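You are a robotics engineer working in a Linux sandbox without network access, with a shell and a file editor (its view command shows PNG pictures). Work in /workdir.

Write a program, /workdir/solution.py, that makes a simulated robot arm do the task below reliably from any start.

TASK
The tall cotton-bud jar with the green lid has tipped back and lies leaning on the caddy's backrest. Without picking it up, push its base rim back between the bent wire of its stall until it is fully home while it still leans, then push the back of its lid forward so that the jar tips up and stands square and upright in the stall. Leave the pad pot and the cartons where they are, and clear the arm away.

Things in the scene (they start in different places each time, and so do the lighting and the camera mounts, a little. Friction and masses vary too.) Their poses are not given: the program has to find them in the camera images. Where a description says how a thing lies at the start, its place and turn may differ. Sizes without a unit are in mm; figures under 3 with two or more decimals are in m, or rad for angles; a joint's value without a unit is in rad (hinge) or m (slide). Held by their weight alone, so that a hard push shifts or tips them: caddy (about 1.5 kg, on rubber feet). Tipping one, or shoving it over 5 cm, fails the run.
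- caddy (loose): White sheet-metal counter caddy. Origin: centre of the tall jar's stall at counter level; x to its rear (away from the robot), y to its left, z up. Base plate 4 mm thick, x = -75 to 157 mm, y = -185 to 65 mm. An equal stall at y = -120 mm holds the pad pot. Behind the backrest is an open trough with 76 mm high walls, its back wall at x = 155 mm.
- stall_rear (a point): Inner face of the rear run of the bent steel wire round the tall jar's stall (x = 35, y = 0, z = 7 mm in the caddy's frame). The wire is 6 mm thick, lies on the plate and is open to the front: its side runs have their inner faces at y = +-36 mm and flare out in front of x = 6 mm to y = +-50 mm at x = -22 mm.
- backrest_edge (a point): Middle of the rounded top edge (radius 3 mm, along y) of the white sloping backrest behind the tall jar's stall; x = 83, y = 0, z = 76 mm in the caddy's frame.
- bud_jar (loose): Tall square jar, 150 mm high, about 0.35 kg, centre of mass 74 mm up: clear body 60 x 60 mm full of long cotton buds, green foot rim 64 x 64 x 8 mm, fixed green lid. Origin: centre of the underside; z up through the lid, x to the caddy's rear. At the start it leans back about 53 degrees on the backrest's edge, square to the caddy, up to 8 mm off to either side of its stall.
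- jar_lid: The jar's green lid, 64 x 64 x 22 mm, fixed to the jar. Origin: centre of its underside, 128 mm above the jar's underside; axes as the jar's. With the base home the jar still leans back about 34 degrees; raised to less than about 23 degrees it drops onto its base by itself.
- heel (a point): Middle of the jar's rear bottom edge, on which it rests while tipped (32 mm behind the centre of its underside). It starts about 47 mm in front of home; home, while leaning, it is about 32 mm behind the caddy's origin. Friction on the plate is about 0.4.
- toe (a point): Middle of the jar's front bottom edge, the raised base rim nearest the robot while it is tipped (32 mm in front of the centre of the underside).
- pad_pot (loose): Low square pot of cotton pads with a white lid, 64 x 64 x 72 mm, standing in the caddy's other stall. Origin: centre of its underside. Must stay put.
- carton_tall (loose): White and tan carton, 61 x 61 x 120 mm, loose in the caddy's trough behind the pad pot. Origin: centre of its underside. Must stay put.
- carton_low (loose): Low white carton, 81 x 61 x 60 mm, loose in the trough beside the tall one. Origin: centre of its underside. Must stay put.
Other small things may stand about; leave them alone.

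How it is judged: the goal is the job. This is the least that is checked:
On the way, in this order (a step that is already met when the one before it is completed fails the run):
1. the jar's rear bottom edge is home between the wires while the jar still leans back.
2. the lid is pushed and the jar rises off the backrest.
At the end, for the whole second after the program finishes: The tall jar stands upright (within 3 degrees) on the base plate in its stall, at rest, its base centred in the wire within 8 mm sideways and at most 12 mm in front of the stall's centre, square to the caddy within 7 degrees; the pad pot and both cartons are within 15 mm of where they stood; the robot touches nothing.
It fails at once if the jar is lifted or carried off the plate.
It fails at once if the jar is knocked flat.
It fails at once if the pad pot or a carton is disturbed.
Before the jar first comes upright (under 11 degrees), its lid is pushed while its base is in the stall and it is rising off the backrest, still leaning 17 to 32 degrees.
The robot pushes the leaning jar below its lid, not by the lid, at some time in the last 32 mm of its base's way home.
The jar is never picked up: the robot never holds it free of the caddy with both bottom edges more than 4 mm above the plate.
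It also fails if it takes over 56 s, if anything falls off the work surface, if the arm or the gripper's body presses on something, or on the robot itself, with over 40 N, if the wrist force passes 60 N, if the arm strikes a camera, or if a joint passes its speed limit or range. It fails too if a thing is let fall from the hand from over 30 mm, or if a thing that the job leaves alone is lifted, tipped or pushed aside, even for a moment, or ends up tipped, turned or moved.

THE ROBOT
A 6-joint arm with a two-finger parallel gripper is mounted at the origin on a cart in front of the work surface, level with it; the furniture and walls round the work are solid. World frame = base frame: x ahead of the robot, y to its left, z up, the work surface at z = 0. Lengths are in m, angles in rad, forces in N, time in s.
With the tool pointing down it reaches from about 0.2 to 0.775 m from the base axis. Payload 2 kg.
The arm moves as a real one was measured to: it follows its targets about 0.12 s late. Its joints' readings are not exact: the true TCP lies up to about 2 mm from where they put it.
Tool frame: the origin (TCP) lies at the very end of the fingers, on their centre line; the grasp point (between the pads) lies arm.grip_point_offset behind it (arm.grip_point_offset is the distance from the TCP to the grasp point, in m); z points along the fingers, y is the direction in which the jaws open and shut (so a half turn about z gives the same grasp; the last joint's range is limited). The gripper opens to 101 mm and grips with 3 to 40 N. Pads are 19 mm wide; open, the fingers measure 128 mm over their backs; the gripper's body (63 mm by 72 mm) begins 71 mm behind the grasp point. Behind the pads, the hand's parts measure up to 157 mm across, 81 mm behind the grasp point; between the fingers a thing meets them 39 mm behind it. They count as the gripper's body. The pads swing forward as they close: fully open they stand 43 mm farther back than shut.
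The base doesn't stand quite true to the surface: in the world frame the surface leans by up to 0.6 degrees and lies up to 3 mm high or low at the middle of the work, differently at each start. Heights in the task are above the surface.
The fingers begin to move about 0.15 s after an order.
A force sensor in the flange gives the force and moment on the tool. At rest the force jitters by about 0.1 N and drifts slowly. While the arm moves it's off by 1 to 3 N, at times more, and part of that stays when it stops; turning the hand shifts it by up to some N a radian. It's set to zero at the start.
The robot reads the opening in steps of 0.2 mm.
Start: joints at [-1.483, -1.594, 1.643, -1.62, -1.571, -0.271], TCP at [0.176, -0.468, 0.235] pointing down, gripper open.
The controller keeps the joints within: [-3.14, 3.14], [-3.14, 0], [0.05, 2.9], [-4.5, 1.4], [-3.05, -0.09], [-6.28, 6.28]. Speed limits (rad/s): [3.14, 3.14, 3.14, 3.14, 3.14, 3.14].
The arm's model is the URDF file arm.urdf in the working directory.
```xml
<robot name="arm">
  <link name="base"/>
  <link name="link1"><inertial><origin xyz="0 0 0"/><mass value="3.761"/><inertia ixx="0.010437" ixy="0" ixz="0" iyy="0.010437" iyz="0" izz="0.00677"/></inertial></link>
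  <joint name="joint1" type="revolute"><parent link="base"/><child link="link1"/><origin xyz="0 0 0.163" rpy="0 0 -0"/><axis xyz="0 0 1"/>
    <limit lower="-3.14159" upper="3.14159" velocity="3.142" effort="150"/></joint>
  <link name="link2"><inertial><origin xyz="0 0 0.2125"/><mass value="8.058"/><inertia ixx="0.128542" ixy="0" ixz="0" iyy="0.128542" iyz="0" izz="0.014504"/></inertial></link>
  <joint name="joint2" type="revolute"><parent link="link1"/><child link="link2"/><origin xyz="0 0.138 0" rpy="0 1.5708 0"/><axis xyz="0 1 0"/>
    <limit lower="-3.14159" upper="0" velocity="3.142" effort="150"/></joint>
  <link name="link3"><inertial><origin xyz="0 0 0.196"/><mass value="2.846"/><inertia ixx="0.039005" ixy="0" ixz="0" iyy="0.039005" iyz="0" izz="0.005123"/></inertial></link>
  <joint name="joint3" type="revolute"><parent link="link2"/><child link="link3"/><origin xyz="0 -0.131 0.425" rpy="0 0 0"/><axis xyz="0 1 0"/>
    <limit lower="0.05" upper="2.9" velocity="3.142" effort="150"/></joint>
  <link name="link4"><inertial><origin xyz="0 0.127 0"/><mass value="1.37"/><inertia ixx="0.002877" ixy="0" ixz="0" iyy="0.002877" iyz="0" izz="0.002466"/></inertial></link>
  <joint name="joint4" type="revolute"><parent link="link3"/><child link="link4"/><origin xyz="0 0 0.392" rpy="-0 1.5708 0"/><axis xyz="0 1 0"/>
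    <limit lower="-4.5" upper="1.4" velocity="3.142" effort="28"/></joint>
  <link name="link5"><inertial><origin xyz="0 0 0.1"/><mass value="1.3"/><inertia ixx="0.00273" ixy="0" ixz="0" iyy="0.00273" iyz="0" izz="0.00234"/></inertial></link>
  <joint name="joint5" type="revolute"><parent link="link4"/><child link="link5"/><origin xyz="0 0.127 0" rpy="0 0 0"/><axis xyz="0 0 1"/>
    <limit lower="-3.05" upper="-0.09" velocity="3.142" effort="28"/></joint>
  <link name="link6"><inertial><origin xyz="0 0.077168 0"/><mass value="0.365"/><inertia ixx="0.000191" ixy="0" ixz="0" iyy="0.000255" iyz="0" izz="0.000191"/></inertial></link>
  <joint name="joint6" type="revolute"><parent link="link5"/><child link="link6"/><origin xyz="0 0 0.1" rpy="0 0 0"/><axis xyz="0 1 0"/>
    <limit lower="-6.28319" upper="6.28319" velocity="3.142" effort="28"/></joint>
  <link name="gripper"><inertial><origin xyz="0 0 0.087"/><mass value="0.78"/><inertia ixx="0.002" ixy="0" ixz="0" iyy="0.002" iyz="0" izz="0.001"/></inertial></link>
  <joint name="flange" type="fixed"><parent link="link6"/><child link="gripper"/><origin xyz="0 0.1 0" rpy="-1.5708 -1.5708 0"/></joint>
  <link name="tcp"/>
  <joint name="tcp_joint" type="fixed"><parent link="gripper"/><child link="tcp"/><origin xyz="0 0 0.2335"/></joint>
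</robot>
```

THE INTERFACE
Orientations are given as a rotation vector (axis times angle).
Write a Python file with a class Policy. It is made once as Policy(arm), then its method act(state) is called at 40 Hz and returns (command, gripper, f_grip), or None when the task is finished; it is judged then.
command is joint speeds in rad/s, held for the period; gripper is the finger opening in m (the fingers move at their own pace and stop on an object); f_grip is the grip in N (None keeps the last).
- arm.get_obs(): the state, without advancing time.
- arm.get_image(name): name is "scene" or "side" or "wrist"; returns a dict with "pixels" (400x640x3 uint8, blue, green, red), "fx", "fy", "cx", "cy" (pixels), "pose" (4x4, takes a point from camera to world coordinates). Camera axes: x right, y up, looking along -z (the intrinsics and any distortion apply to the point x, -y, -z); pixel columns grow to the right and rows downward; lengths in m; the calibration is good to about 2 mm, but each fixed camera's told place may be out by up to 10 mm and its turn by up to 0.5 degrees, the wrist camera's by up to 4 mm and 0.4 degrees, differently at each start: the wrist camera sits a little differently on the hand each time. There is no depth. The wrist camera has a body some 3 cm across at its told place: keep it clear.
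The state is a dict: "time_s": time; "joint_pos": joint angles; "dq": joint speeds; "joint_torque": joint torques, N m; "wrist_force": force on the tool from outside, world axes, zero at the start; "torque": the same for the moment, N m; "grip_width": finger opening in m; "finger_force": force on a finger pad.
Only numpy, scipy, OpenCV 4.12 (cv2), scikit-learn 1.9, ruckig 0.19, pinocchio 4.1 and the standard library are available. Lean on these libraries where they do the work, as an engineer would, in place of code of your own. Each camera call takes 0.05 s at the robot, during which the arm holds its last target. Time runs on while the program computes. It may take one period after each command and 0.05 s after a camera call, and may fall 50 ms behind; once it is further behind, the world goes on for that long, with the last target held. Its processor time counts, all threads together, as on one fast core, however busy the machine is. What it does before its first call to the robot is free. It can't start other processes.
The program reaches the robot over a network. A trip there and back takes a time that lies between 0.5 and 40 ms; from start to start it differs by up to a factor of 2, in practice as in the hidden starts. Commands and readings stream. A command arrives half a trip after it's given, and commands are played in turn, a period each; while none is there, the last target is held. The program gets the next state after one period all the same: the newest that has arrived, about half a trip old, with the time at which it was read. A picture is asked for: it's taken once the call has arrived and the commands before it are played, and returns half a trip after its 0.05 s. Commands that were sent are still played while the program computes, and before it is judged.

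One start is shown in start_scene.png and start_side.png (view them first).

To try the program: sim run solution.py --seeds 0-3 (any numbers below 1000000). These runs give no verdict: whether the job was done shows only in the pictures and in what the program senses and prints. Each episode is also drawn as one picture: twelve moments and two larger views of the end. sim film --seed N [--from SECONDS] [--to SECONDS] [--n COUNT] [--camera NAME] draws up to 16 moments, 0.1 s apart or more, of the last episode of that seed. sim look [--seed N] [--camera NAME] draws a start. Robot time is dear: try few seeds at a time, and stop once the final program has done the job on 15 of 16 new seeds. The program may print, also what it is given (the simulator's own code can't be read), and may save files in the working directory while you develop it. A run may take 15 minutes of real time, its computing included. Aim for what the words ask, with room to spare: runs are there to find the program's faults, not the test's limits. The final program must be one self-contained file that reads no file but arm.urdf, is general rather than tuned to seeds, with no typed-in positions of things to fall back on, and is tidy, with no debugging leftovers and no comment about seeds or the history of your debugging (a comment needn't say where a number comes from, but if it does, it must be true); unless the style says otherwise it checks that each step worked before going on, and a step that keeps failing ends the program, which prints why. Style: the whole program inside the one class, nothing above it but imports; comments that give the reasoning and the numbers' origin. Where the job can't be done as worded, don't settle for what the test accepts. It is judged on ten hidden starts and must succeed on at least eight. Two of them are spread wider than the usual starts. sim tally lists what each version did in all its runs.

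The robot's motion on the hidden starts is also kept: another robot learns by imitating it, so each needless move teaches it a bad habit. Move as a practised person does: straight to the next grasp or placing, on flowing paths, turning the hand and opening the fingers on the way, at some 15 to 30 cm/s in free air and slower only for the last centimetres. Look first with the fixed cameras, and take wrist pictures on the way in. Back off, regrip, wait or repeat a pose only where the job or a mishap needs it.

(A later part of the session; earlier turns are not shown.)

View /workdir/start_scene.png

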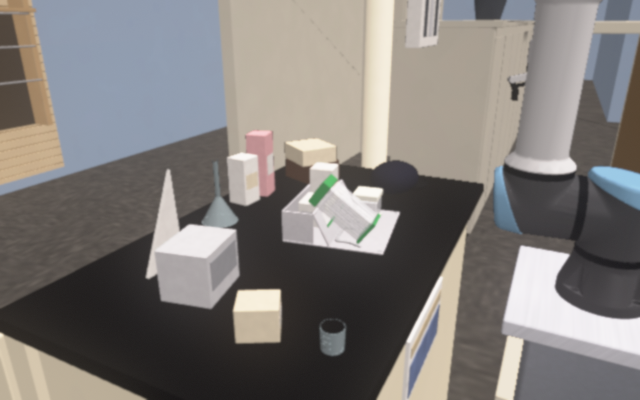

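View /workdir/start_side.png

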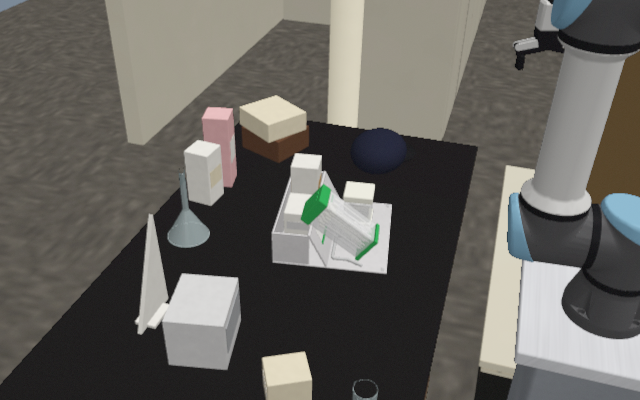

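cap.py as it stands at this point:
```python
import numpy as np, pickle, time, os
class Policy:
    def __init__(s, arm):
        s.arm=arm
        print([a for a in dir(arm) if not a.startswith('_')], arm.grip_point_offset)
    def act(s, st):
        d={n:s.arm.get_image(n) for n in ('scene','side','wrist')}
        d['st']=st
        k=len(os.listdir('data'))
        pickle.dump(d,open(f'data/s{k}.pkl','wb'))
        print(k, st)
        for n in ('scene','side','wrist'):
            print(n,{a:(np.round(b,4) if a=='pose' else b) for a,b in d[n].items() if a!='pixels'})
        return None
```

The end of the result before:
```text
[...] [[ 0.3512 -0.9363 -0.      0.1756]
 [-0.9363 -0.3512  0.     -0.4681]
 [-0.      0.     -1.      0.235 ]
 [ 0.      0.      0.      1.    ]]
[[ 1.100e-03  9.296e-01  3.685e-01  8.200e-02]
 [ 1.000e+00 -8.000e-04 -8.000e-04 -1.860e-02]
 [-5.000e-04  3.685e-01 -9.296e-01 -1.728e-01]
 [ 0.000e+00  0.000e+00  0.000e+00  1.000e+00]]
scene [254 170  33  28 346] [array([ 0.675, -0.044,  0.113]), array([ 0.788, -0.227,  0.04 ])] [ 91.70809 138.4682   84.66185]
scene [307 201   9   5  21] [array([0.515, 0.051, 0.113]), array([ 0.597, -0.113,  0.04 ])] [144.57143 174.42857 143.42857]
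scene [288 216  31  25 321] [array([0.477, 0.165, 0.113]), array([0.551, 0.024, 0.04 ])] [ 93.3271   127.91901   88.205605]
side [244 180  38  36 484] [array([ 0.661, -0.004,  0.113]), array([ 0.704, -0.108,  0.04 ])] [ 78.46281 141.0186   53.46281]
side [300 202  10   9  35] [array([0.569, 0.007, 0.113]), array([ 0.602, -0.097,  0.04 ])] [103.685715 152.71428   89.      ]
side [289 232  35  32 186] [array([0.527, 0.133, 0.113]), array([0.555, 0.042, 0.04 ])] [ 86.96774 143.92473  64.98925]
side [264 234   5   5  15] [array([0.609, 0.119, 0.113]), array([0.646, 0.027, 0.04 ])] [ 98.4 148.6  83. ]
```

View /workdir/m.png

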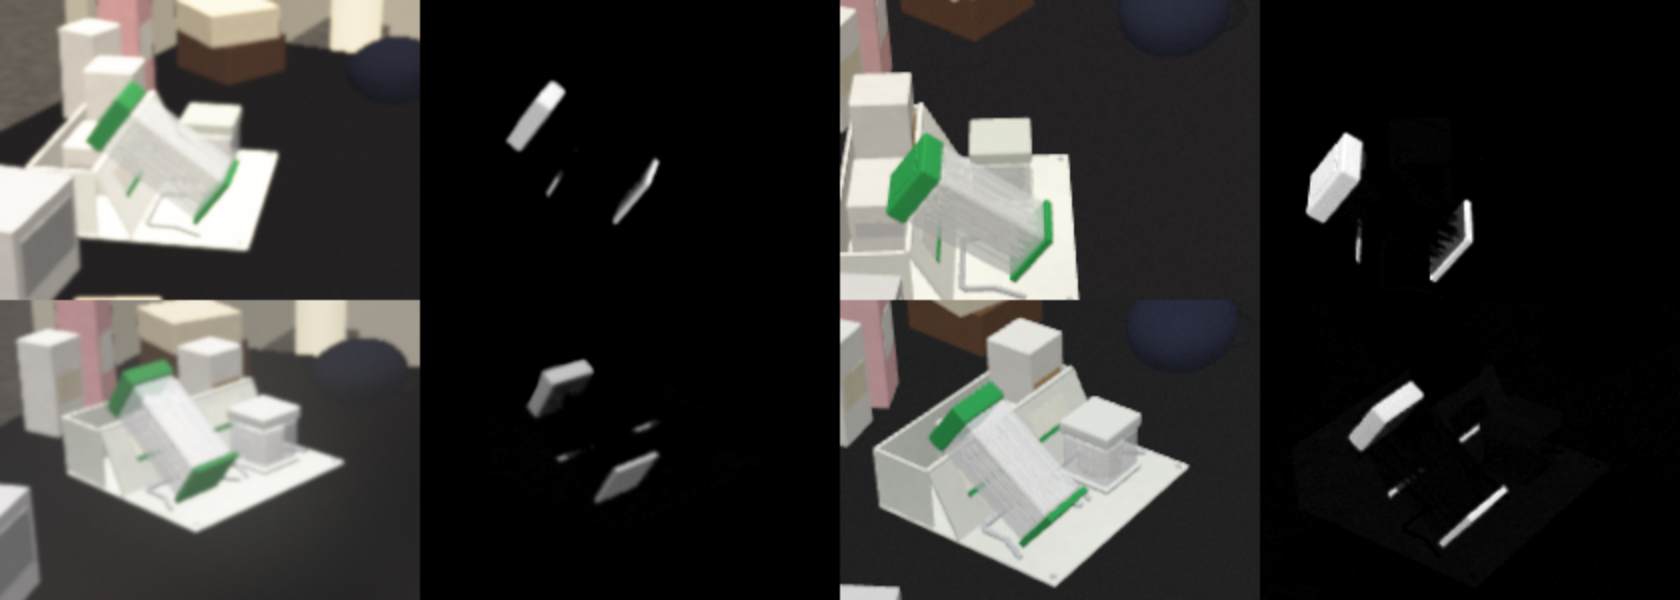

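```bash
cd /workdir; cat > core.py <<'E'
import cv2
import numpy as np
import pinocchio as pin
from scipy.interpolate import BSpline
from scipy.spatial.transform import Rotation


class Policy:
    DT = 0.025
    PLATE_TOP = 0.004
    HALF = 0.032
    HEIGHT = 0.150
    REST = np.array([0.083, 0.076])
    START_HEEL = -0.015
    HOME_HEEL = 0.0324
    X, Y, Z, YAW, ROLL, PITCH, HEEL, SIDE, LEAN, TWIST = range(10)
    RIM = np.array([[-.032, -.032, 0], [.032, .032, .008]])
    BODY = np.array([[-.030, -.030, .008], [.030, .030, .128]])
    LID = np.array([[-.032, -.032, .128], [.032, .032, .150]])
    PLATE = np.array([[-.075, -.185, 0], [.157, .065, .004]])
    TROUGH = np.array([[.060, -.187, .004], [.159, .067, .080]])
    POT = np.array([[-.036, -.156, .004], [.036, -.084, .079]])

    def __init__(self, arm):
        self.arm = arm
        cv2.setNumThreads(1)
        self.model = pin.buildModelFromUrdf("arm.urdf")
        self.data = self.model.createData()
        self.tcp = self.model.getFrameId("tcp")
        self.edges = [self.box_edges(self.LID, .004), self.box_edges(self.RIM, .004), self.box_edges(self.PLATE, .008)]
        self.script = self.job()

    def act(self, state):
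        self.state = state
        return next(self.script, None)

    def lean_at(self, heel):
        dx, dz = self.REST[0] - heel, self.REST[1] - self.PLATE_TOP
        return np.arctan2(dx, dz) - np.arcsin(0.001 / np.hypot(dx, dz))

    def frames(self, p):
        caddy, jar = np.eye(4), np.eye(4)
        caddy[:3, :3] = pin.rpy.rpyToMatrix(p[self.ROLL], p[self.PITCH], p[self.YAW])
        caddy[:3, 3] = p[:3]
        jar[:3, :3] = pin.rpy.rpyToMatrix(0., p[self.LEAN], p[self.TWIST])
        jar[:3, 3] = [p[self.HEEL], p[self.SIDE], self.PLATE_TOP] - self.HALF * jar[:3, 0]
        return caddy, caddy @ jar

    @staticmethod
    def apply(frame, points):
        return points @ frame[:3, :3].T + frame[:3, 3]

    @staticmethod
    def project(view, points):
        c = (points - view["pose"][:3, 3]) @ view["pose"][:3, :3]
        depth = np.maximum(-c[..., 2], 1e-3)
        return np.stack([view["cx"] + view["fx"] * c[..., 0] / depth, view["cy"] - view["fy"] * c[..., 1] / depth], -1)

    @staticmethod
    def box_edges(box, step):
        rows = []
        for along in range(3):
            a, b = (along + 1) % 3, (along + 2) % 3
            count = max(int((box[1, along] - box[0, along]) / step) - 1, 1)
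            for i in (0, 1):
                for j in (0, 1):
                    for t in np.linspace(*box[:, along], count + 2)[1:-1]:
                        row = np.zeros((4, 3))
                        row[0, [along, a, b]] = t, box[i, a], box[j, b]
                        row[1, along], row[2, a], row[3, b] = 1, 2 * i - 1, 2 * j - 1
                        rows.append(row)
        return np.array(rows)

    def hidden(self, eye, points, frame, box):
        back = np.linalg.inv(frame)
        eye, points = self.apply(back, eye), self.apply(back, points)
        t = (box[:, None] - eye) / (points - eye + 1e-12)
        enter, leave = t.min(0).max(1), t.max(0).min(1)
        return (enter < leave) & (enter < 0.998) & (leave > 0)

    def picture(self, name):
        view = dict(self.arm.get_image(name))
        return self.prepare(view, name)

    def prepare(self, view, name):
        b, g, r = cv2.split(view["pixels"])
        view["green"] = cv2.subtract(g, cv2.max(b, r)).astype(np.float32)
        view["grey"] = g.astype(np.float32)
        view["name"] = name
        return view

    def outline(self, view, p):
        caddy, jar = self.frames(p)
        eye = view["pose"][:3, 3]
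        out = []
        for edges, box, frame, covered in zip(self.edges, (self.LID, self.RIM, self.PLATE), (jar, jar, caddy), (-1, 1, 0)):
            point, along, faces = edges[:, 0], edges[:, 1], edges[:, 2:]
            facing = np.einsum("nkj,nj->nk", faces, self.apply(np.linalg.inv(frame), eye) - point) > 0
            keep = (facing[:, 0] != facing[:, 1]) & ~(facing & (faces[..., 2] * covered > 0)).any(1)
            if not covered:
                keep &= point[:, 0] < 0.04
            point, along = point[keep], along[keep]
            world = self.apply(frame, point)
            seen = ~(self.hidden(eye, world, jar, self.BODY) | self.hidden(eye, world, caddy, self.TROUGH) | self.hidden(eye, world, caddy, self.POT))
            if box is not self.LID:
                seen &= ~self.hidden(eye, world, jar, self.LID)
            px = self.project(view, world)
            tangent = self.project(view, self.apply(frame, point + 0.001 * along)) - px
            normal = tangent[:, ::-1] * [1, -1] / np.linalg.norm(tangent, axis=1, keepdims=True)
            normal *= np.sign(((px - self.project(view, self.apply(frame, box.mean(0)))) * normal).sum(1))[:, None]
            seen &= (px > 4).all(1) & (px < [635, 395]).all(1)
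            out.append((point[seen], px[seen], normal[seen]))
        return out

    def match(self, view, p, reach):
        out = []
        steps = np.arange(-reach - 2, reach + 2.25, 0.5)
        for (point, px, normal), channel, least in zip(self.outline(view, p), ("green", "green", "grey"), (10, 10, 25)):
            if not len(point):
                out.append((point, px, normal, 0)); continue
            grid = (px[:, None] + steps[:, None] * normal[:, None]).astype(np.float32)
            profile = cv2.remap(view[channel], grid, None, cv2.INTER_LINEAR, borderMode=cv2.BORDER_REPLICATE)
            drop = np.maximum(profile[:, :-4] - profile[:, 4:], 0)
            at = steps[2:-2]
            best = (drop * (1 - 0.5 * (at / reach) ** 2))[:, 2:-2].argmax(1) + 2
            window = best[:, None] + np.arange(-2, 3)
            peak = np.take_along_axis(drop, window, 1)
            weight = peak ** 2 + 1e-6
            shift = (weight * at[window]).sum(1) / weight.sum(1)
            good = peak[:, 2] > least
            out.append((point[good], (px + shift[:, None] * normal)[good], normal[good], len(point)))
        return out

    def fit(self, view, prior, sigma, reaches, resting=True, start=None):
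        p = (prior if start is None else start).copy()
        for reach in reaches:
            found = self.match(view, p, reach)

            def residuals(p):
                caddy, jar = self.frames(p)
                return np.concatenate([((self.project(view, self.apply(frame, m[0])) - m[1]) * m[2]).sum(1) for m, frame in zip(found, (jar, jar, caddy))])

            def beliefs(p):
                return np.append((p - prior) / sigma, resting * (p[self.LEAN] - self.lean_at(p[self.HEEL])) / 0.005)

            r, b = residuals(p), beliefs(p)
            nudged = p + 1e-5 * np.eye(len(p))
            jr = np.array([residuals(q) - r for q in nudged]).T / 1e-5
            jb = np.array([beliefs(q) - b for q in nudged]).T / 1e-5
            step = np.zeros(len(p))
            for scale in (reach / 2, reach / 4, reach / 6):
                w = 1 / (1 + ((r + jr @ step) / scale) ** 2)
                step = -np.linalg.solve(jr.T @ (w[:, None] * jr) + jb.T @ jb, jr.T @ (w * r) + jb.T @ b)
            p += step
        close = np.split(np.abs(residuals(p)) < 1.2, np.cumsum([len(m[0]) for m in found])[:2])
        return p, [(int(c.sum()), m[3]) for c, m in zip(close, found)]

    def search(self, view):
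        mask = (view["green"] > 18).astype(np.uint8)
        count, _, stats, centres = cv2.connectedComponentsWithStats(mask)
        gap = np.minimum(cv2.distanceTransform(1 - mask, cv2.DIST_L2, 3), 8)
        p = np.zeros(10)
        p[self.HEEL], p[self.LEAN] = self.START_HEEL, self.lean_at(self.START_HEEL)
        lid = self.apply(self.frames(p)[1], self.LID.mean(0))
        eye = view["pose"][:3, 3]
        best = (np.inf, None)
        for blob in 1 + np.argsort(-stats[1:, cv2.CC_STAT_AREA])[:4]:
            u, v = centres[blob]
            ray = view["pose"][:3, :3] @ [(u - view["cx"]) / view["fx"], (view["cy"] - v) / view["fy"], -1]
            spot = eye + ray * (lid[2] - eye[2]) / ray[2]
            for yaw in np.radians(np.arange(-80, 81, 4)):
                p[self.YAW] = yaw
                p[:3] = spot - pin.rpy.rpyToMatrix(0., 0., yaw) @ lid
                points = np.vstack([e[:, 0][(e[:, 0, 0] < -0.031) | (e[:, 0, 1] > 0.031)] for e in self.edges[:2]])
                px = np.clip(self.project(view, self.apply(self.frames(p)[1], points)).round().astype(int), 0, [639, 399])
                cost = gap[px[:, 1], px[:, 0]].mean()
                if cost < best[0]:
                    best = (cost, p.copy())
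        return best

    def tool(self, q):
        pin.framesForwardKinematics(self.model, self.data, q)
        return self.data.oMf[self.tcp].homogeneous.copy()

    def step_to(self, position, yaw):
        c, s = np.cos(yaw), np.sin(yaw)
        turn = np.array([[c, s, 0], [s, -c, 0], [0, 0, -1]])
        q = self.q.copy()
        for _ in range(3):
            now = self.tool(q)
            error = np.append(position - now[:3, 3], pin.log3(turn @ now[:3, :3].T))
            j = pin.computeFrameJacobian(self.model, self.data, q, self.tcp, pin.LOCAL_WORLD_ALIGNED)
            q += np.linalg.solve(j.T @ j + 1e-5 * np.eye(6), j.T @ error)
        speed = (q - self.q) / self.DT
        speed /= max(1, np.abs(speed).max() / 2.0)
        self.q = self.q + speed * self.DT
        return speed, self.opening, None
E
cat > viz.py <<'E'
import cv2,numpy as np
def draw(P,view,p,k=2,crop=None):
    im=cv2.resize(view['pixels'],None,fx=k,fy=k,interpolation=cv2.INTER_CUBIC)
    for (pt,px,n),c in zip(P.outline(view,p),[(0,0,255),(255,0,255),(255,128,0)]):
        for u in px: cv2.circle(im,tuple(int(round(x*16)) for x in ((u+.5)*k-.5)),20,c,-1,cv2.LINE_AA,4)
    if crop is not None: im=im[crop[1]*k:crop[3]*k,crop[0]*k:crop[2]*k]
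    return im
def fmt(p): return ' '.join('%7.1f'%x for x in p*np.array([1e3,1e3,1e3,57.3,57.3,57.3,1e3,1e3,57.3,57.3]))
E
cat > t2.py <<'E'
import pickle,time
from core import *
from viz import *
Policy.job=lambda s:None
P=Policy(None)
sig=np.array([.03,.03,.01,.3,.01,.01,.003,.006,.05,.01])
ims=[]
for k in(0,1):
    D=pickle.load(open(f'data/s{k}.pkl','rb'))
    for n in('side','scene'):
        v=P.prepare(D[n],n);t=time.time()
        c,p=P.search(v);t1=time.time();print(c,fmt(p))
        p,q=P.fit(v,p,sig,(8,6,4,3,3));print(n,fmt(p),q,t1-t,time.time()-t1)
        ims.append(draw(P,v,p,4,(200,140,410,300)))
cv2.imwrite('m.png',np.vstack([np.hstack(ims[:2]),np.hstack(ims[2:])]))
E
python3 t2.py
```

View /workdir/m.png

```text
0.62116593   593.0    86.8    -0.0    20.0     0.0     0.0   -15.0     0.0    53.2     0.0
side   596.1    75.0   -12.4    17.5     0.0     1.1   -14.0    -2.4    53.2    -0.5 [(68, 68), (32, 32), (48, 48)] 0.011512994766235352 0.008257627487182617
0.88155407   589.7   108.7     0.0    16.0     0.0     0.0   -15.0     0.0    53.2     0.0
scene   602.0    86.4   -10.5    17.8    -0.1     0.5   -11.5    -3.5    52.4     0.1 [(67, 68), (32, 32), (49, 49)] 0.009191036224365234 0.007825374603271484
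0.6044689   587.4    17.7    -0.0   -16.0     0.0     0.0   -15.0     0.0    53.2     0.0
side   591.3    -1.2   -14.6   -19.3     0.1    -0.1   -14.3     5.8    53.0     0.4 [(37, 38), (62, 62), (50, 50)] 0.009220361709594727 0.007847785949707031
1.8873726   599.0   -27.2    -0.0   -12.0     0.0     0.0   -15.0     0.0    53.2     0.0
scene   590.6   -17.1    -6.9   -20.0     0.0    -0.1   -13.2     5.5    52.7     0.3 [(38, 38), (62, 62), (51, 51)] 0.011695384979248047 0.007832765579223633
```

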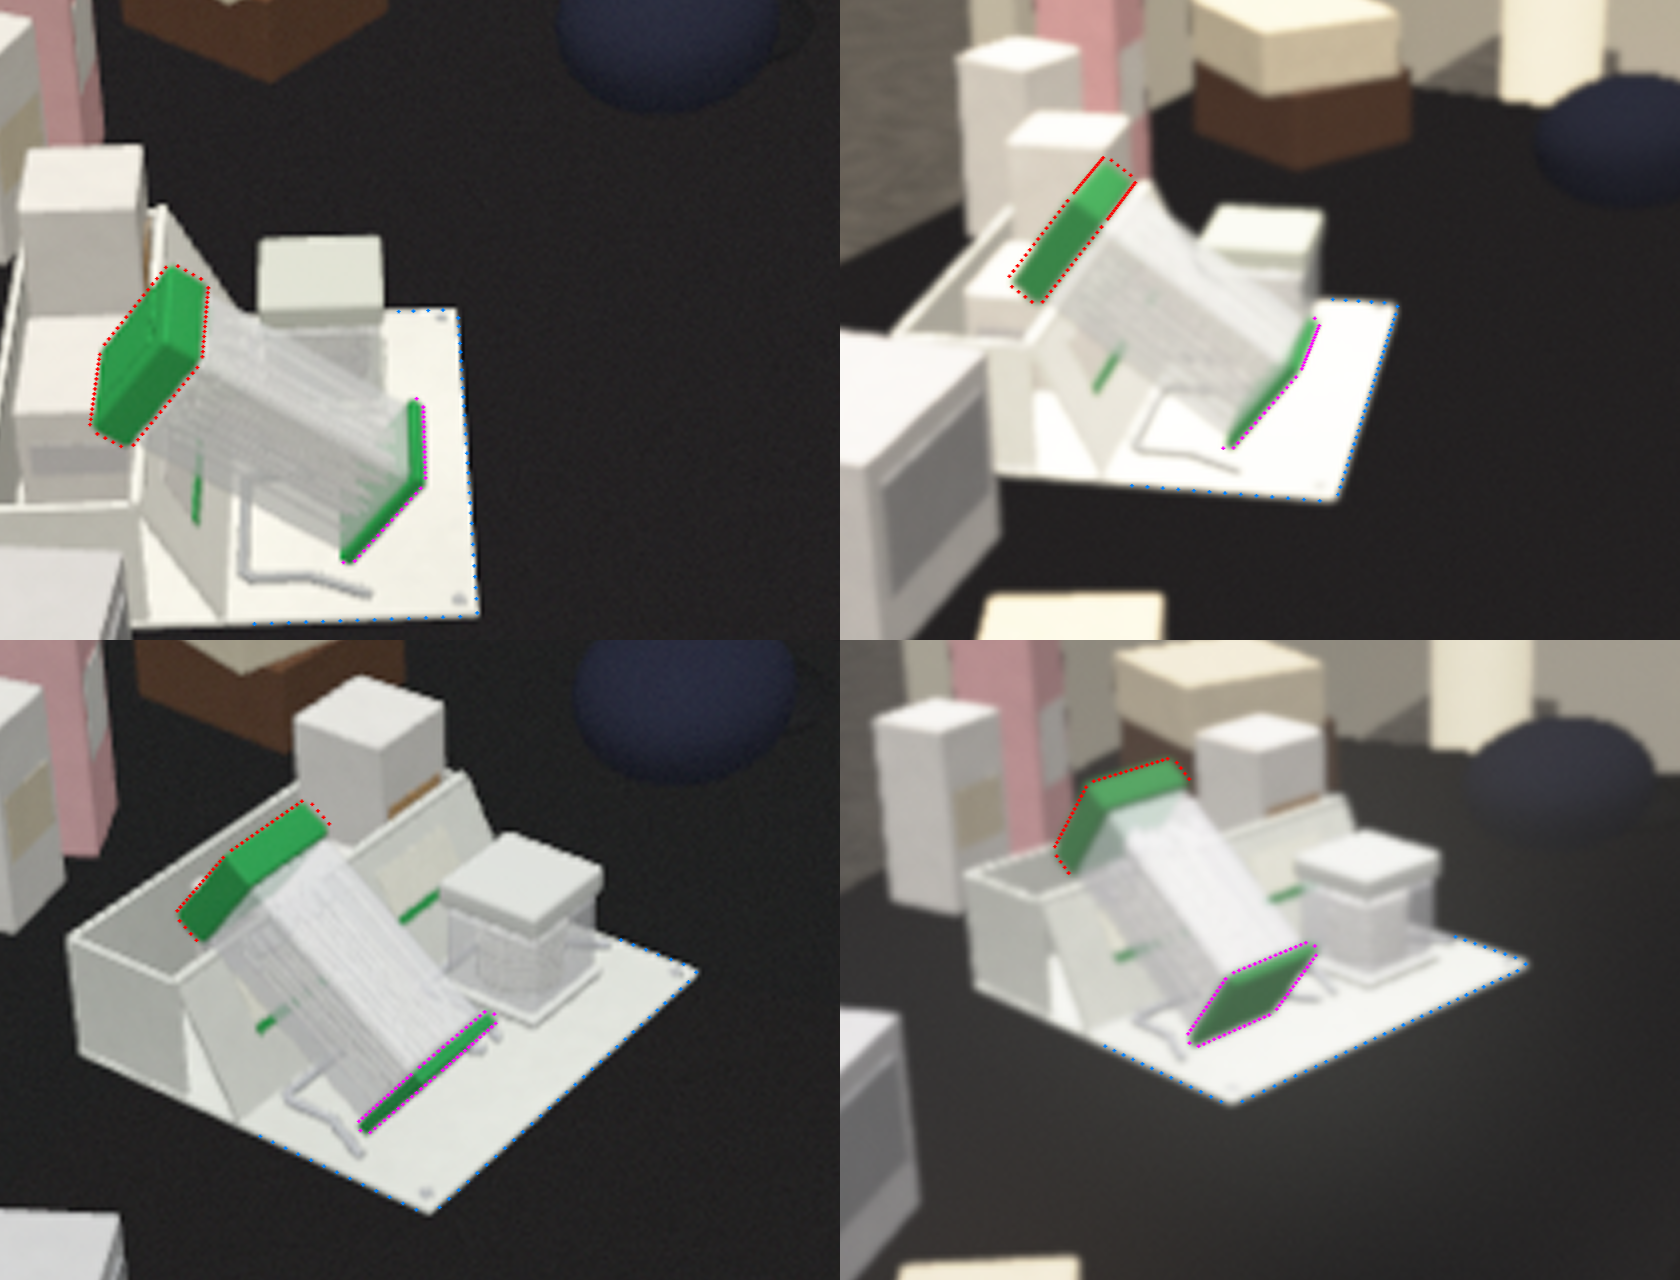

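```bash
cd /workdir; cp core.py c1.py; cat >> c1.py <<'E'

    def line(self, to, yaw, T, shots=()):
        n=int(T/self.DT); a,y0=self.pos.copy(),self.yaw
        for i in range(1,n+1):
            t=i/n; s=t**3*(10-15*t+6*t*t)
            self.pos=a+(to-a)*s; self.yaw=y0+(yaw-y0)*s
            yield self.step_to(self.pos,self.yaw)
            self.log.append(np.r_[self.state['time_s'],self.pos,self.tool(self.state['joint_pos'])[:3,3],self.state['wrist_force'],self.state['grip_width']])
            if i in [int(n*x) for x in shots]: self.shot()
    def shot(self,name='wrist'):
        v=self.arm.get_image(name); v['name']=name; v['st']=self.arm.get_obs(); self.shots.append(v)
    def job(self):
        import pickle
        self.log=[];self.shots=[]
        self.q=self.state['joint_pos'].copy(); T=self.tool(self.q)
        self.pos=T[:3,3].copy(); self.yaw=np.arctan2(T[1,0],T[0,0]); self.opening=0.03
        v=self.picture('side'); c,p=self.search(v)
        p,q=self.fit(v,p,np.array([.03,.03,.001,.3,.01,.01,.003,.006,.05,.01]),(8,6,4,3,3)); print(p.round(4),q)
        C=self.frames(p)[0]; W=lambda *a:self.apply(C,np.array(a))
        yield from self.line(W(-.1,-.05,.2),p[3],2.8,(.75,))
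        for to in [(-.085,0,.15),(-.085,0,.10),(-.085,0,.05)]:
            yield from self.line(W(*to),p[3],.8,(.5,))
            yield from self.line(self.pos,p[3],.3)
            self.shot()
        self.shot('side');self.shot('scene')
        self.opening=0
        yield from self.line(self.pos,p[3],.8)
        self.shot()
        pickle.dump(dict(p=p,log=np.array(self.log),shots=self.shots),open('data/w%d.pkl'%int(p[0]*1e4+p[1]*1e3),'wb'))
E
sim run c1.py --seeds 0-1; ls data/w*
```

```text
seed 0: ran (8.69 s)
  peaks (forces smoothed over 0.04 s; joint_speed as a share of its limit): {'wrist_N': 1.83, 'joint_speed': 0.3}
  printed:
    [ 5.868e-01  1.490e-02 -8.000e-04 -3.283e-01  1.130e-02 -7.700e-03
     -1.570e-02  4.800e-03  9.306e-01  8.800e-03] [(31, 38), (61, 62), (50, 50)]
seed 1: ran (8.67 s)
  peaks (forces smoothed over 0.04 s; joint_speed as a share of its limit): {'wrist_N': 1.94, 'joint_speed': 0.31}
  printed:
    [ 5.925e-01  8.800e-02 -4.000e-04  3.091e-01  3.200e-03  1.190e-02
     -1.400e-02 -1.100e-03  9.269e-01 -7.000e-04] [(38, 68), (32, 32), (48, 48)]
seed 0 drawn, picture: /workdir/pics/film_4_0.png
seed 1 drawn, picture: /workdir/pics/film_4_1.png
2 run
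data/w5883.pkl
data/w6012.pkl
```

```bash
cd /workdir; cat > t3.py <<'E'
import pickle,time,glob
from core import *
from viz import *
np.set_printoptions(suppress=True,linewidth=200,precision=4)
Policy.job=lambda s:None
P=Policy(None)
sig=np.array([.03,.03,.005,.3,.01,.01,.003,.006,.05,.01])
ims=[]
for f in sorted(glob.glob('data/w*pkl')):
    D=pickle.load(open(f,'rb'));print(fmt(D['p']))
    for v in D['shots']:
        v=P.prepare(v,v['name'])
        p,q=P.fit(v,D['p'],sig,(24,16,10,6,4,3) if v['name']=='wrist' else (8,6,4,3));print(fmt(p),q,v['name'],v['pose'][:3,3],v['st']['grip_width'])
        ims.append(draw(P,v,p,1))
    L=D['log'];print(L[::8]);print(np.diff(L[:,0])[np.diff(L[:,0])>.026])
cv2.imwrite('m.png',np.vstack([np.hstack([ims[i] for i in r]) for r in [(0,1,2),(4,6,9),(10,12,16)]]))
E
python3 t3.py
```

View /workdir/m.png

View /workdir/pics/film_4_1.png

```text
  586.8    14.9    -0.8   -18.8     0.6    -0.4   -15.7     4.8    53.3     0.5
  590.2     1.4     4.2   -19.4     0.5    -0.2   -13.5     7.2    52.8     0.3 [(0, 0), (32, 32), (42, 42)] wrist [ 0.5112 -0.0916  0.3762] 0.030000000000000002
  590.1     1.2     3.6   -19.4     0.5    -0.3   -13.4     6.7    52.8     0.3 [(0, 0), (17, 17), (45, 45)] wrist [0.5659 0.0008 0.3574] 0.030000000000000002
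  590.1     1.1     3.5   -19.4     0.4    -0.3   -13.4     6.5    52.8     0.3 [(0, 0), (17, 17), (45, 45)] wrist [0.5883 0.0322 0.3213] 0.030000000000000002
  590.0     1.1     3.4   -19.4     0.4    -0.3   -13.6     6.7    52.8     0.3 [(0, 0), (17, 17), (45, 45)] wrist [0.5886 0.0323 0.3079] 0.030000000000000002
  590.0     0.9     3.5   -19.4     0.4    -0.3   -13.6     6.5    52.8     0.2 [(0, 0), (17, 17), (44, 44)] wrist [0.5889 0.0326 0.2713] 0.030000000000000002
  589.8     0.8     3.3   -19.4     0.4    -0.3   -13.6     6.4    52.9     0.2 [(0, 0), (17, 17), (44, 44)] wrist [0.5891 0.0327 0.2571] 0.030000000000000002
  589.5     0.9     2.3   -19.4     0.7    -0.3   -13.7     6.4    52.9     0.2 [(0, 0), (17, 17), (41, 41)] wrist [0.5894 0.033  0.2213] 0.030000000000000002
  590.4     2.6   -11.1   -19.1     0.4    -0.5   -14.9     6.1    53.2     0.7 [(34, 38), (50, 62), (50, 50)] side [0.242  1.0239 0.8314] 0.030000000000000002
  589.0   -13.4    -4.5   -19.9     0.3    -0.3   -14.7     5.6    53.1     0.6 [(38, 38), (47, 62), (51, 51)] scene [0.1094 0.8648 0.4757] 0.030000000000000002
  589.5     0.9     2.2   -19.4     0.7    -0.3   -13.7     6.4    52.9     0.2 [(0, 0), (17, 17), (41, 41)] wrist [0.5894 0.033  0.2213] -0.0
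[[ 0.075   0.1756 -0.4681  0.235   0.1756 -0.4681  0.235  -0.0302  0.0181 -0.184   0.1008]
 [ 0.275   0.177  -0.466   0.2348  0.1759 -0.4676  0.2349 -0.1192 -0.5217 -0.0671  0.0964]
 [ 0.475   0.184  -0.455   0.2339  0.1796 -0.4618  0.2344 -0.1093 -0.8078 -0.7232  0.0754]
 [ 0.675   0.1992 -0.4313  0.232   0.1903 -0.4452  0.2331 -2.3479 -0.0012  0.1723  0.0428]
 [ 0.875   0.2232 -0.3938  0.2291  0.2096 -0.4152  0.2308 -1.5673 -0.5292 -0.7872  0.03  ]
 [ 1.075   0.2549 -0.3441  0.2251  0.2375 -0.372   0.2274 -2.2457  1.135   0.2147  0.03  ]
 [ 1.275   0.2923 -0.2857  0.2204  0.2722 -0.3181  0.2231 -3.5934 -0.3354 -0.0538  0.03  ]
 [ 1.475   0.3323 -0.2232  0.2155  0.3111 -0.2576  0.2182 -3.4383  0.1543  0.2984  0.03  ]
 [ 1.675   0.3717 -0.1616  0.2106  0.3511 -0.1952  0.2132 -4.7142 -1.2758 -0.1491  0.03  ]
 [ 1.875   0.4072 -0.106   0.2061  0.3888 -0.136   0.2086 -4.6286 -0.8029  0.0726  0.03  ]
 [ 2.075   0.4363 -0.0606  0.2025  0.4214 -0.0847  0.2045 -5.7306 -0.9509 -0.4797  0.03  ]
 [ 2.3333  0.457  -0.0282  0.1999  0.4474 -0.0434  0.2011 -6.0687 -0.0604 -0.0462  0.03  ]
 [ 2.5333  0.469  -0.0095  0.1984  0.4631 -0.0187  0.1992 -8.7178 -1.6075  0.3766  0.03  ]
 [ 2.7333  0.4734 -0.0025  0.1979  0.4714 -0.0056  0.1981 -6.5072 -1.1948 -1.1162  0.03  ]
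 [ 2.9333  0.4739 -0.0018  0.1977  0.4737 -0.0021  0.1978 -6.646  -1.7613 -0.2128  0.03  ]
 [ 3.1333  0.4794  0.0059  0.1889  0.4757  0.0005  0.1951 -7.4052 -2.326   0.0587  0.03  ]
 [ 3.3833  0.4929  0.0246  0.1674  0.4875  0.0172  0.1758 -7.3041 -2.1198 -0.5562  0.03  ]
 [ 3.5833  0.5032  0.0389  0.1509  0.4985  0.0322  0.1586 -6.7229 -1.7942 -0.3006  0.03  ]
 [ 3.7833  0.5047  0.041   0.1485  0.5041  0.0404  0.1492 -6.8165 -2.125  -0.0583  0.03  ]
 [ 3.9833  0.5047  0.041   0.1485  0.5047  0.041   0.1485 -6.9926 -1.9466  0.1565  0.03  ]
 [ 4.2417  0.5048  0.0411  0.1448  0.5048  0.041   0.1479 -6.9514 -2.0516  0.9243  0.03  ]
 [ 4.4417  0.505   0.0412  0.1264  0.505   0.0411  0.1374 -6.609  -1.9258  0.5008  0.03  ]
 [ 4.6917  0.5052  0.0414  0.1055  0.5052  0.0413  0.1156 -7.3246 -2.537   0.5277  0.03  ]
 [ 4.8917  0.5053  0.0415  0.0985  0.5051  0.0414  0.101  -6.6363 -1.6624 -0.3287  0.03  ]
 [ 5.0917  0.5053  0.0415  0.0985  0.5052  0.0415  0.0986 -6.8838 -1.5341 -0.0732  0.03  ]
 [ 5.3417  0.5053  0.0415  0.0977  0.5053  0.0415  0.0985 -6.9663 -1.833   0.3719  0.03  ]
 [ 5.5417  0.5054  0.0416  0.0847  0.5055  0.0415  0.0932 -6.7841 -1.7442  0.9334  0.03  ]
 [ 5.8     0.5057  0.0418  0.0623  0.5057  0.0416  0.0724 -6.4768 -1.656   0.8659  0.03  ]
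 [ 6.      0.5058  0.0419  0.0493  0.5057  0.0418  0.0549 -5.8644 -0.9554  0.3632  0.03  ]
 [ 6.2     0.5058  0.0419  0.0485  0.5057  0.0419  0.0488 -6.6597 -1.5403  0.1896  0.03  ]
 [ 6.5583  0.5058  0.0419  0.0485  0.5058  0.0419  0.0485 -6.595  -1.8076 -0.1541  0.03  ]
 [ 6.7583  0.5058  0.0419  0.0485  0.5058  0.0419  0.0485 -6.6377 -1.6001  0.1677  0.0218]
 [ 6.9583  0.5058  0.0419  0.0485  0.5058  0.0419  0.0485 -6.7072 -1.5084 -0.0864  0.    ]
 [ 7.1583  0.5058  0.0419  0.0485  0.5058  0.0419  0.0485 -6.6142 -1.4548  0.1175 -0.    ]]
[0.0833 0.075  0.0834 0.075  0.075  0.0833 0.1833]
  592.5    88.0    -0.4    17.7     0.2     0.7   -14.0    -1.1    53.1    -0.0
  593.6    93.3    -0.8    18.1     0.1     0.7   -13.9    -0.3    52.9    -0.0 [(0, 0), (29, 29), (43, 43)] wrist [ 0.5435 -0.0387  0.3788] 0.030000000000000002
  593.2    92.7    -0.6    18.1     0.1     0.6   -14.0    -1.2    52.9    -0.0 [(0, 0), (17, 17), (47, 47)] wrist [0.587  0.0668 0.36  ] 0.030000000000000002
  593.3    92.7    -0.6    18.0     0.1     0.7   -14.2    -1.1    53.0    -0.0 [(0, 0), (17, 17), (46, 46)] wrist [0.5858 0.1049 0.3234] 0.030000000000000002
  593.3    92.7    -0.7    18.0     0.1     0.6   -14.1    -1.1    53.0    -0.0 [(0, 0), (17, 17), (46, 46)] wrist [0.5857 0.1049 0.31  ] 0.030000000000000002
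  593.4    92.7    -0.5    18.0     0.0     0.6   -14.2    -1.2    53.0     0.0 [(0, 0), (17, 17), (45, 45)] wrist [0.5852 0.1049 0.2734] 0.030000000000000002
  593.2    92.7    -0.7    18.0     0.0     0.6   -14.3    -1.2    53.0     0.0 [(0, 0), (17, 17), (45, 45)] wrist [0.5851 0.1049 0.2599] 0.030000000000000002
  593.4    92.7    -0.5    18.1     0.0     0.7   -14.4    -1.2    53.1     0.0 [(0, 0), (17, 17), (44, 44)] wrist [0.5846 0.1049 0.2234] 0.030000000000000002
  595.1    78.1    -9.7    17.6     0.2     1.3   -14.4    -2.3    53.2    -0.5 [(68, 68), (32, 32), (48, 48)] side [0.2666 1.0335 0.8484] 0.030000000000000002
  601.5    87.3   -10.2    18.2     0.1     0.9   -11.9    -4.9    52.4     0.1 [(68, 68), (32, 32), (36, 49)] scene [0.1311 0.8873 0.4699] 0.030000000000000002
  593.4    92.7    -0.5    18.0     0.0     0.7   -14.5    -1.2    53.1     0.0 [(0, 0), (17, 17), (44, 44)] wrist [0.5846 0.1049 0.2234] -0.0
[[ 0.075   0.1756 -0.4681  0.235   0.1756 -0.4681  0.235   0.1913  0.0163 -0.1031  0.1008]
 [ 0.275   0.1772 -0.4659  0.2348  0.176  -0.4676  0.2349  0.0218 -0.1178 -0.477   0.0964]
 [ 0.475   0.1851 -0.4547  0.234   0.1801 -0.4617  0.2344  0.0647  0.2932  0.426   0.0754]
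 [ 0.675   0.2024 -0.4303  0.2323  0.1923 -0.4447  0.2332 -0.8561 -0.0288 -0.9925  0.0428]
 [ 0.875   0.2297 -0.3919  0.2295  0.2143 -0.4139  0.2311 -0.1196  0.0497 -0.0103  0.03  ]
 [ 1.075   0.2658 -0.3409  0.2258  0.246  -0.3696  0.2279 -0.5519  1.7588  0.7862  0.03  ]
 [ 1.275   0.3083 -0.281   0.2215  0.2855 -0.3143  0.224   1.9841  3.1136  1.3015  0.03  ]
 [ 1.475   0.3538 -0.2169  0.2169  0.3297 -0.2522  0.2195  2.9881  4.5336  0.3875  0.03  ]
 [ 1.675   0.3986 -0.1537  0.2124  0.3751 -0.1883  0.2149 -0.0434  5.3133  0.3822  0.03  ]
 [ 1.875   0.4391 -0.0967  0.2083  0.418  -0.1276  0.2106  2.493   6.7029  2.3225  0.03  ]
 [ 2.075   0.4721 -0.0502  0.2049  0.4551 -0.0749  0.2068  3.2831  6.879  -0.1383  0.03  ]
 [ 2.3333  0.4957 -0.0169  0.2026  0.4848 -0.0325  0.2037  1.5889  6.4504  0.5487  0.03  ]
 [ 2.5333  0.5093  0.0023  0.2012  0.5027 -0.0072  0.2019  1.1608  8.555   0.2543  0.03  ]
 [ 2.7333  0.5144  0.0094  0.2007  0.5121  0.0062  0.2009  0.933   7.423   0.1918  0.03  ]
 [ 2.9333  0.5149  0.0102  0.2005  0.5147  0.0099  0.2006  0.7272  7.3598  0.3242  0.03  ]
 [ 3.1333  0.5146  0.0195  0.1916  0.5149  0.013   0.1978  0.6438  6.9999  1.2697  0.03  ]
 [ 3.3833  0.5139  0.0423  0.1698  0.5141  0.0333  0.1783  1.1489  6.2953 -0.2633  0.03  ]
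 [ 3.5833  0.5134  0.0597  0.153   0.5137  0.0516  0.1608  0.8248  7.4688 -1.5078  0.03  ]
 [ 3.7833  0.5134  0.0623  0.1506  0.5133  0.0615  0.1513  1.4005  8.2043 -0.3063  0.03  ]
 [ 3.9833  0.5134  0.0623  0.1506  0.5133  0.0623  0.1506  1.2896  7.9059  0.1949  0.03  ]
 [ 4.2333  0.5133  0.0623  0.1469  0.5134  0.0623  0.15    1.3972  7.0992  0.3439  0.03  ]
 [ 4.4333  0.5131  0.0623  0.1285  0.5134  0.0622  0.1395  1.4154  7.1986  1.0581  0.03  ]
 [ 4.6833  0.5128  0.0623  0.1076  0.5131  0.0622  0.1177  1.8781  7.1408 -0.204   0.03  ]
 [ 4.8833  0.5127  0.0623  0.1006  0.5126  0.0623  0.1031  1.4278  7.23   -0.1686  0.03  ]
 [ 5.0833  0.5127  0.0623  0.1006  0.5127  0.0623  0.1007  1.1886  7.8195  0.3458  0.03  ]
 [ 5.3417  0.5127  0.0623  0.0998  0.5127  0.0623  0.1006  1.3682  7.4723  0.4265  0.03  ]
 [ 5.5417  0.5126  0.0622  0.0868  0.5128  0.0622  0.0953  2.3165  7.6777  1.3605  0.03  ]
 [ 5.7917  0.5123  0.0622  0.0644  0.5125  0.0622  0.0747  1.2985  7.6967  0.3001  0.03  ]
 [ 5.9917  0.5121  0.0622  0.0514  0.5121  0.0622  0.057   0.0241  6.9266 -0.1038  0.03  ]
 [ 6.1917  0.5121  0.0622  0.0506  0.512   0.0622  0.0509  1.2148  7.7879 -0.1119  0.03  ]
 [ 6.55    0.5121  0.0622  0.0506  0.5121  0.0622  0.0506  1.0633  7.7311  0.1317  0.03  ]
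 [ 6.75    0.5121  0.0622  0.0506  0.5121  0.0622  0.0506  1.0462  7.8737  0.1149  0.0218]
 [ 6.95    0.5121  0.0622  0.0506  0.5121  0.0622  0.0506  1.0354  7.8391 -0.0066  0.    ]
 [ 7.15    0.5121  0.0622  0.0506  0.5121  0.0622  0.0506  0.9932  7.6132  0.374  -0.    ]]
[0.0833 0.075  0.075  0.075  0.0834 0.075  0.1833]
```

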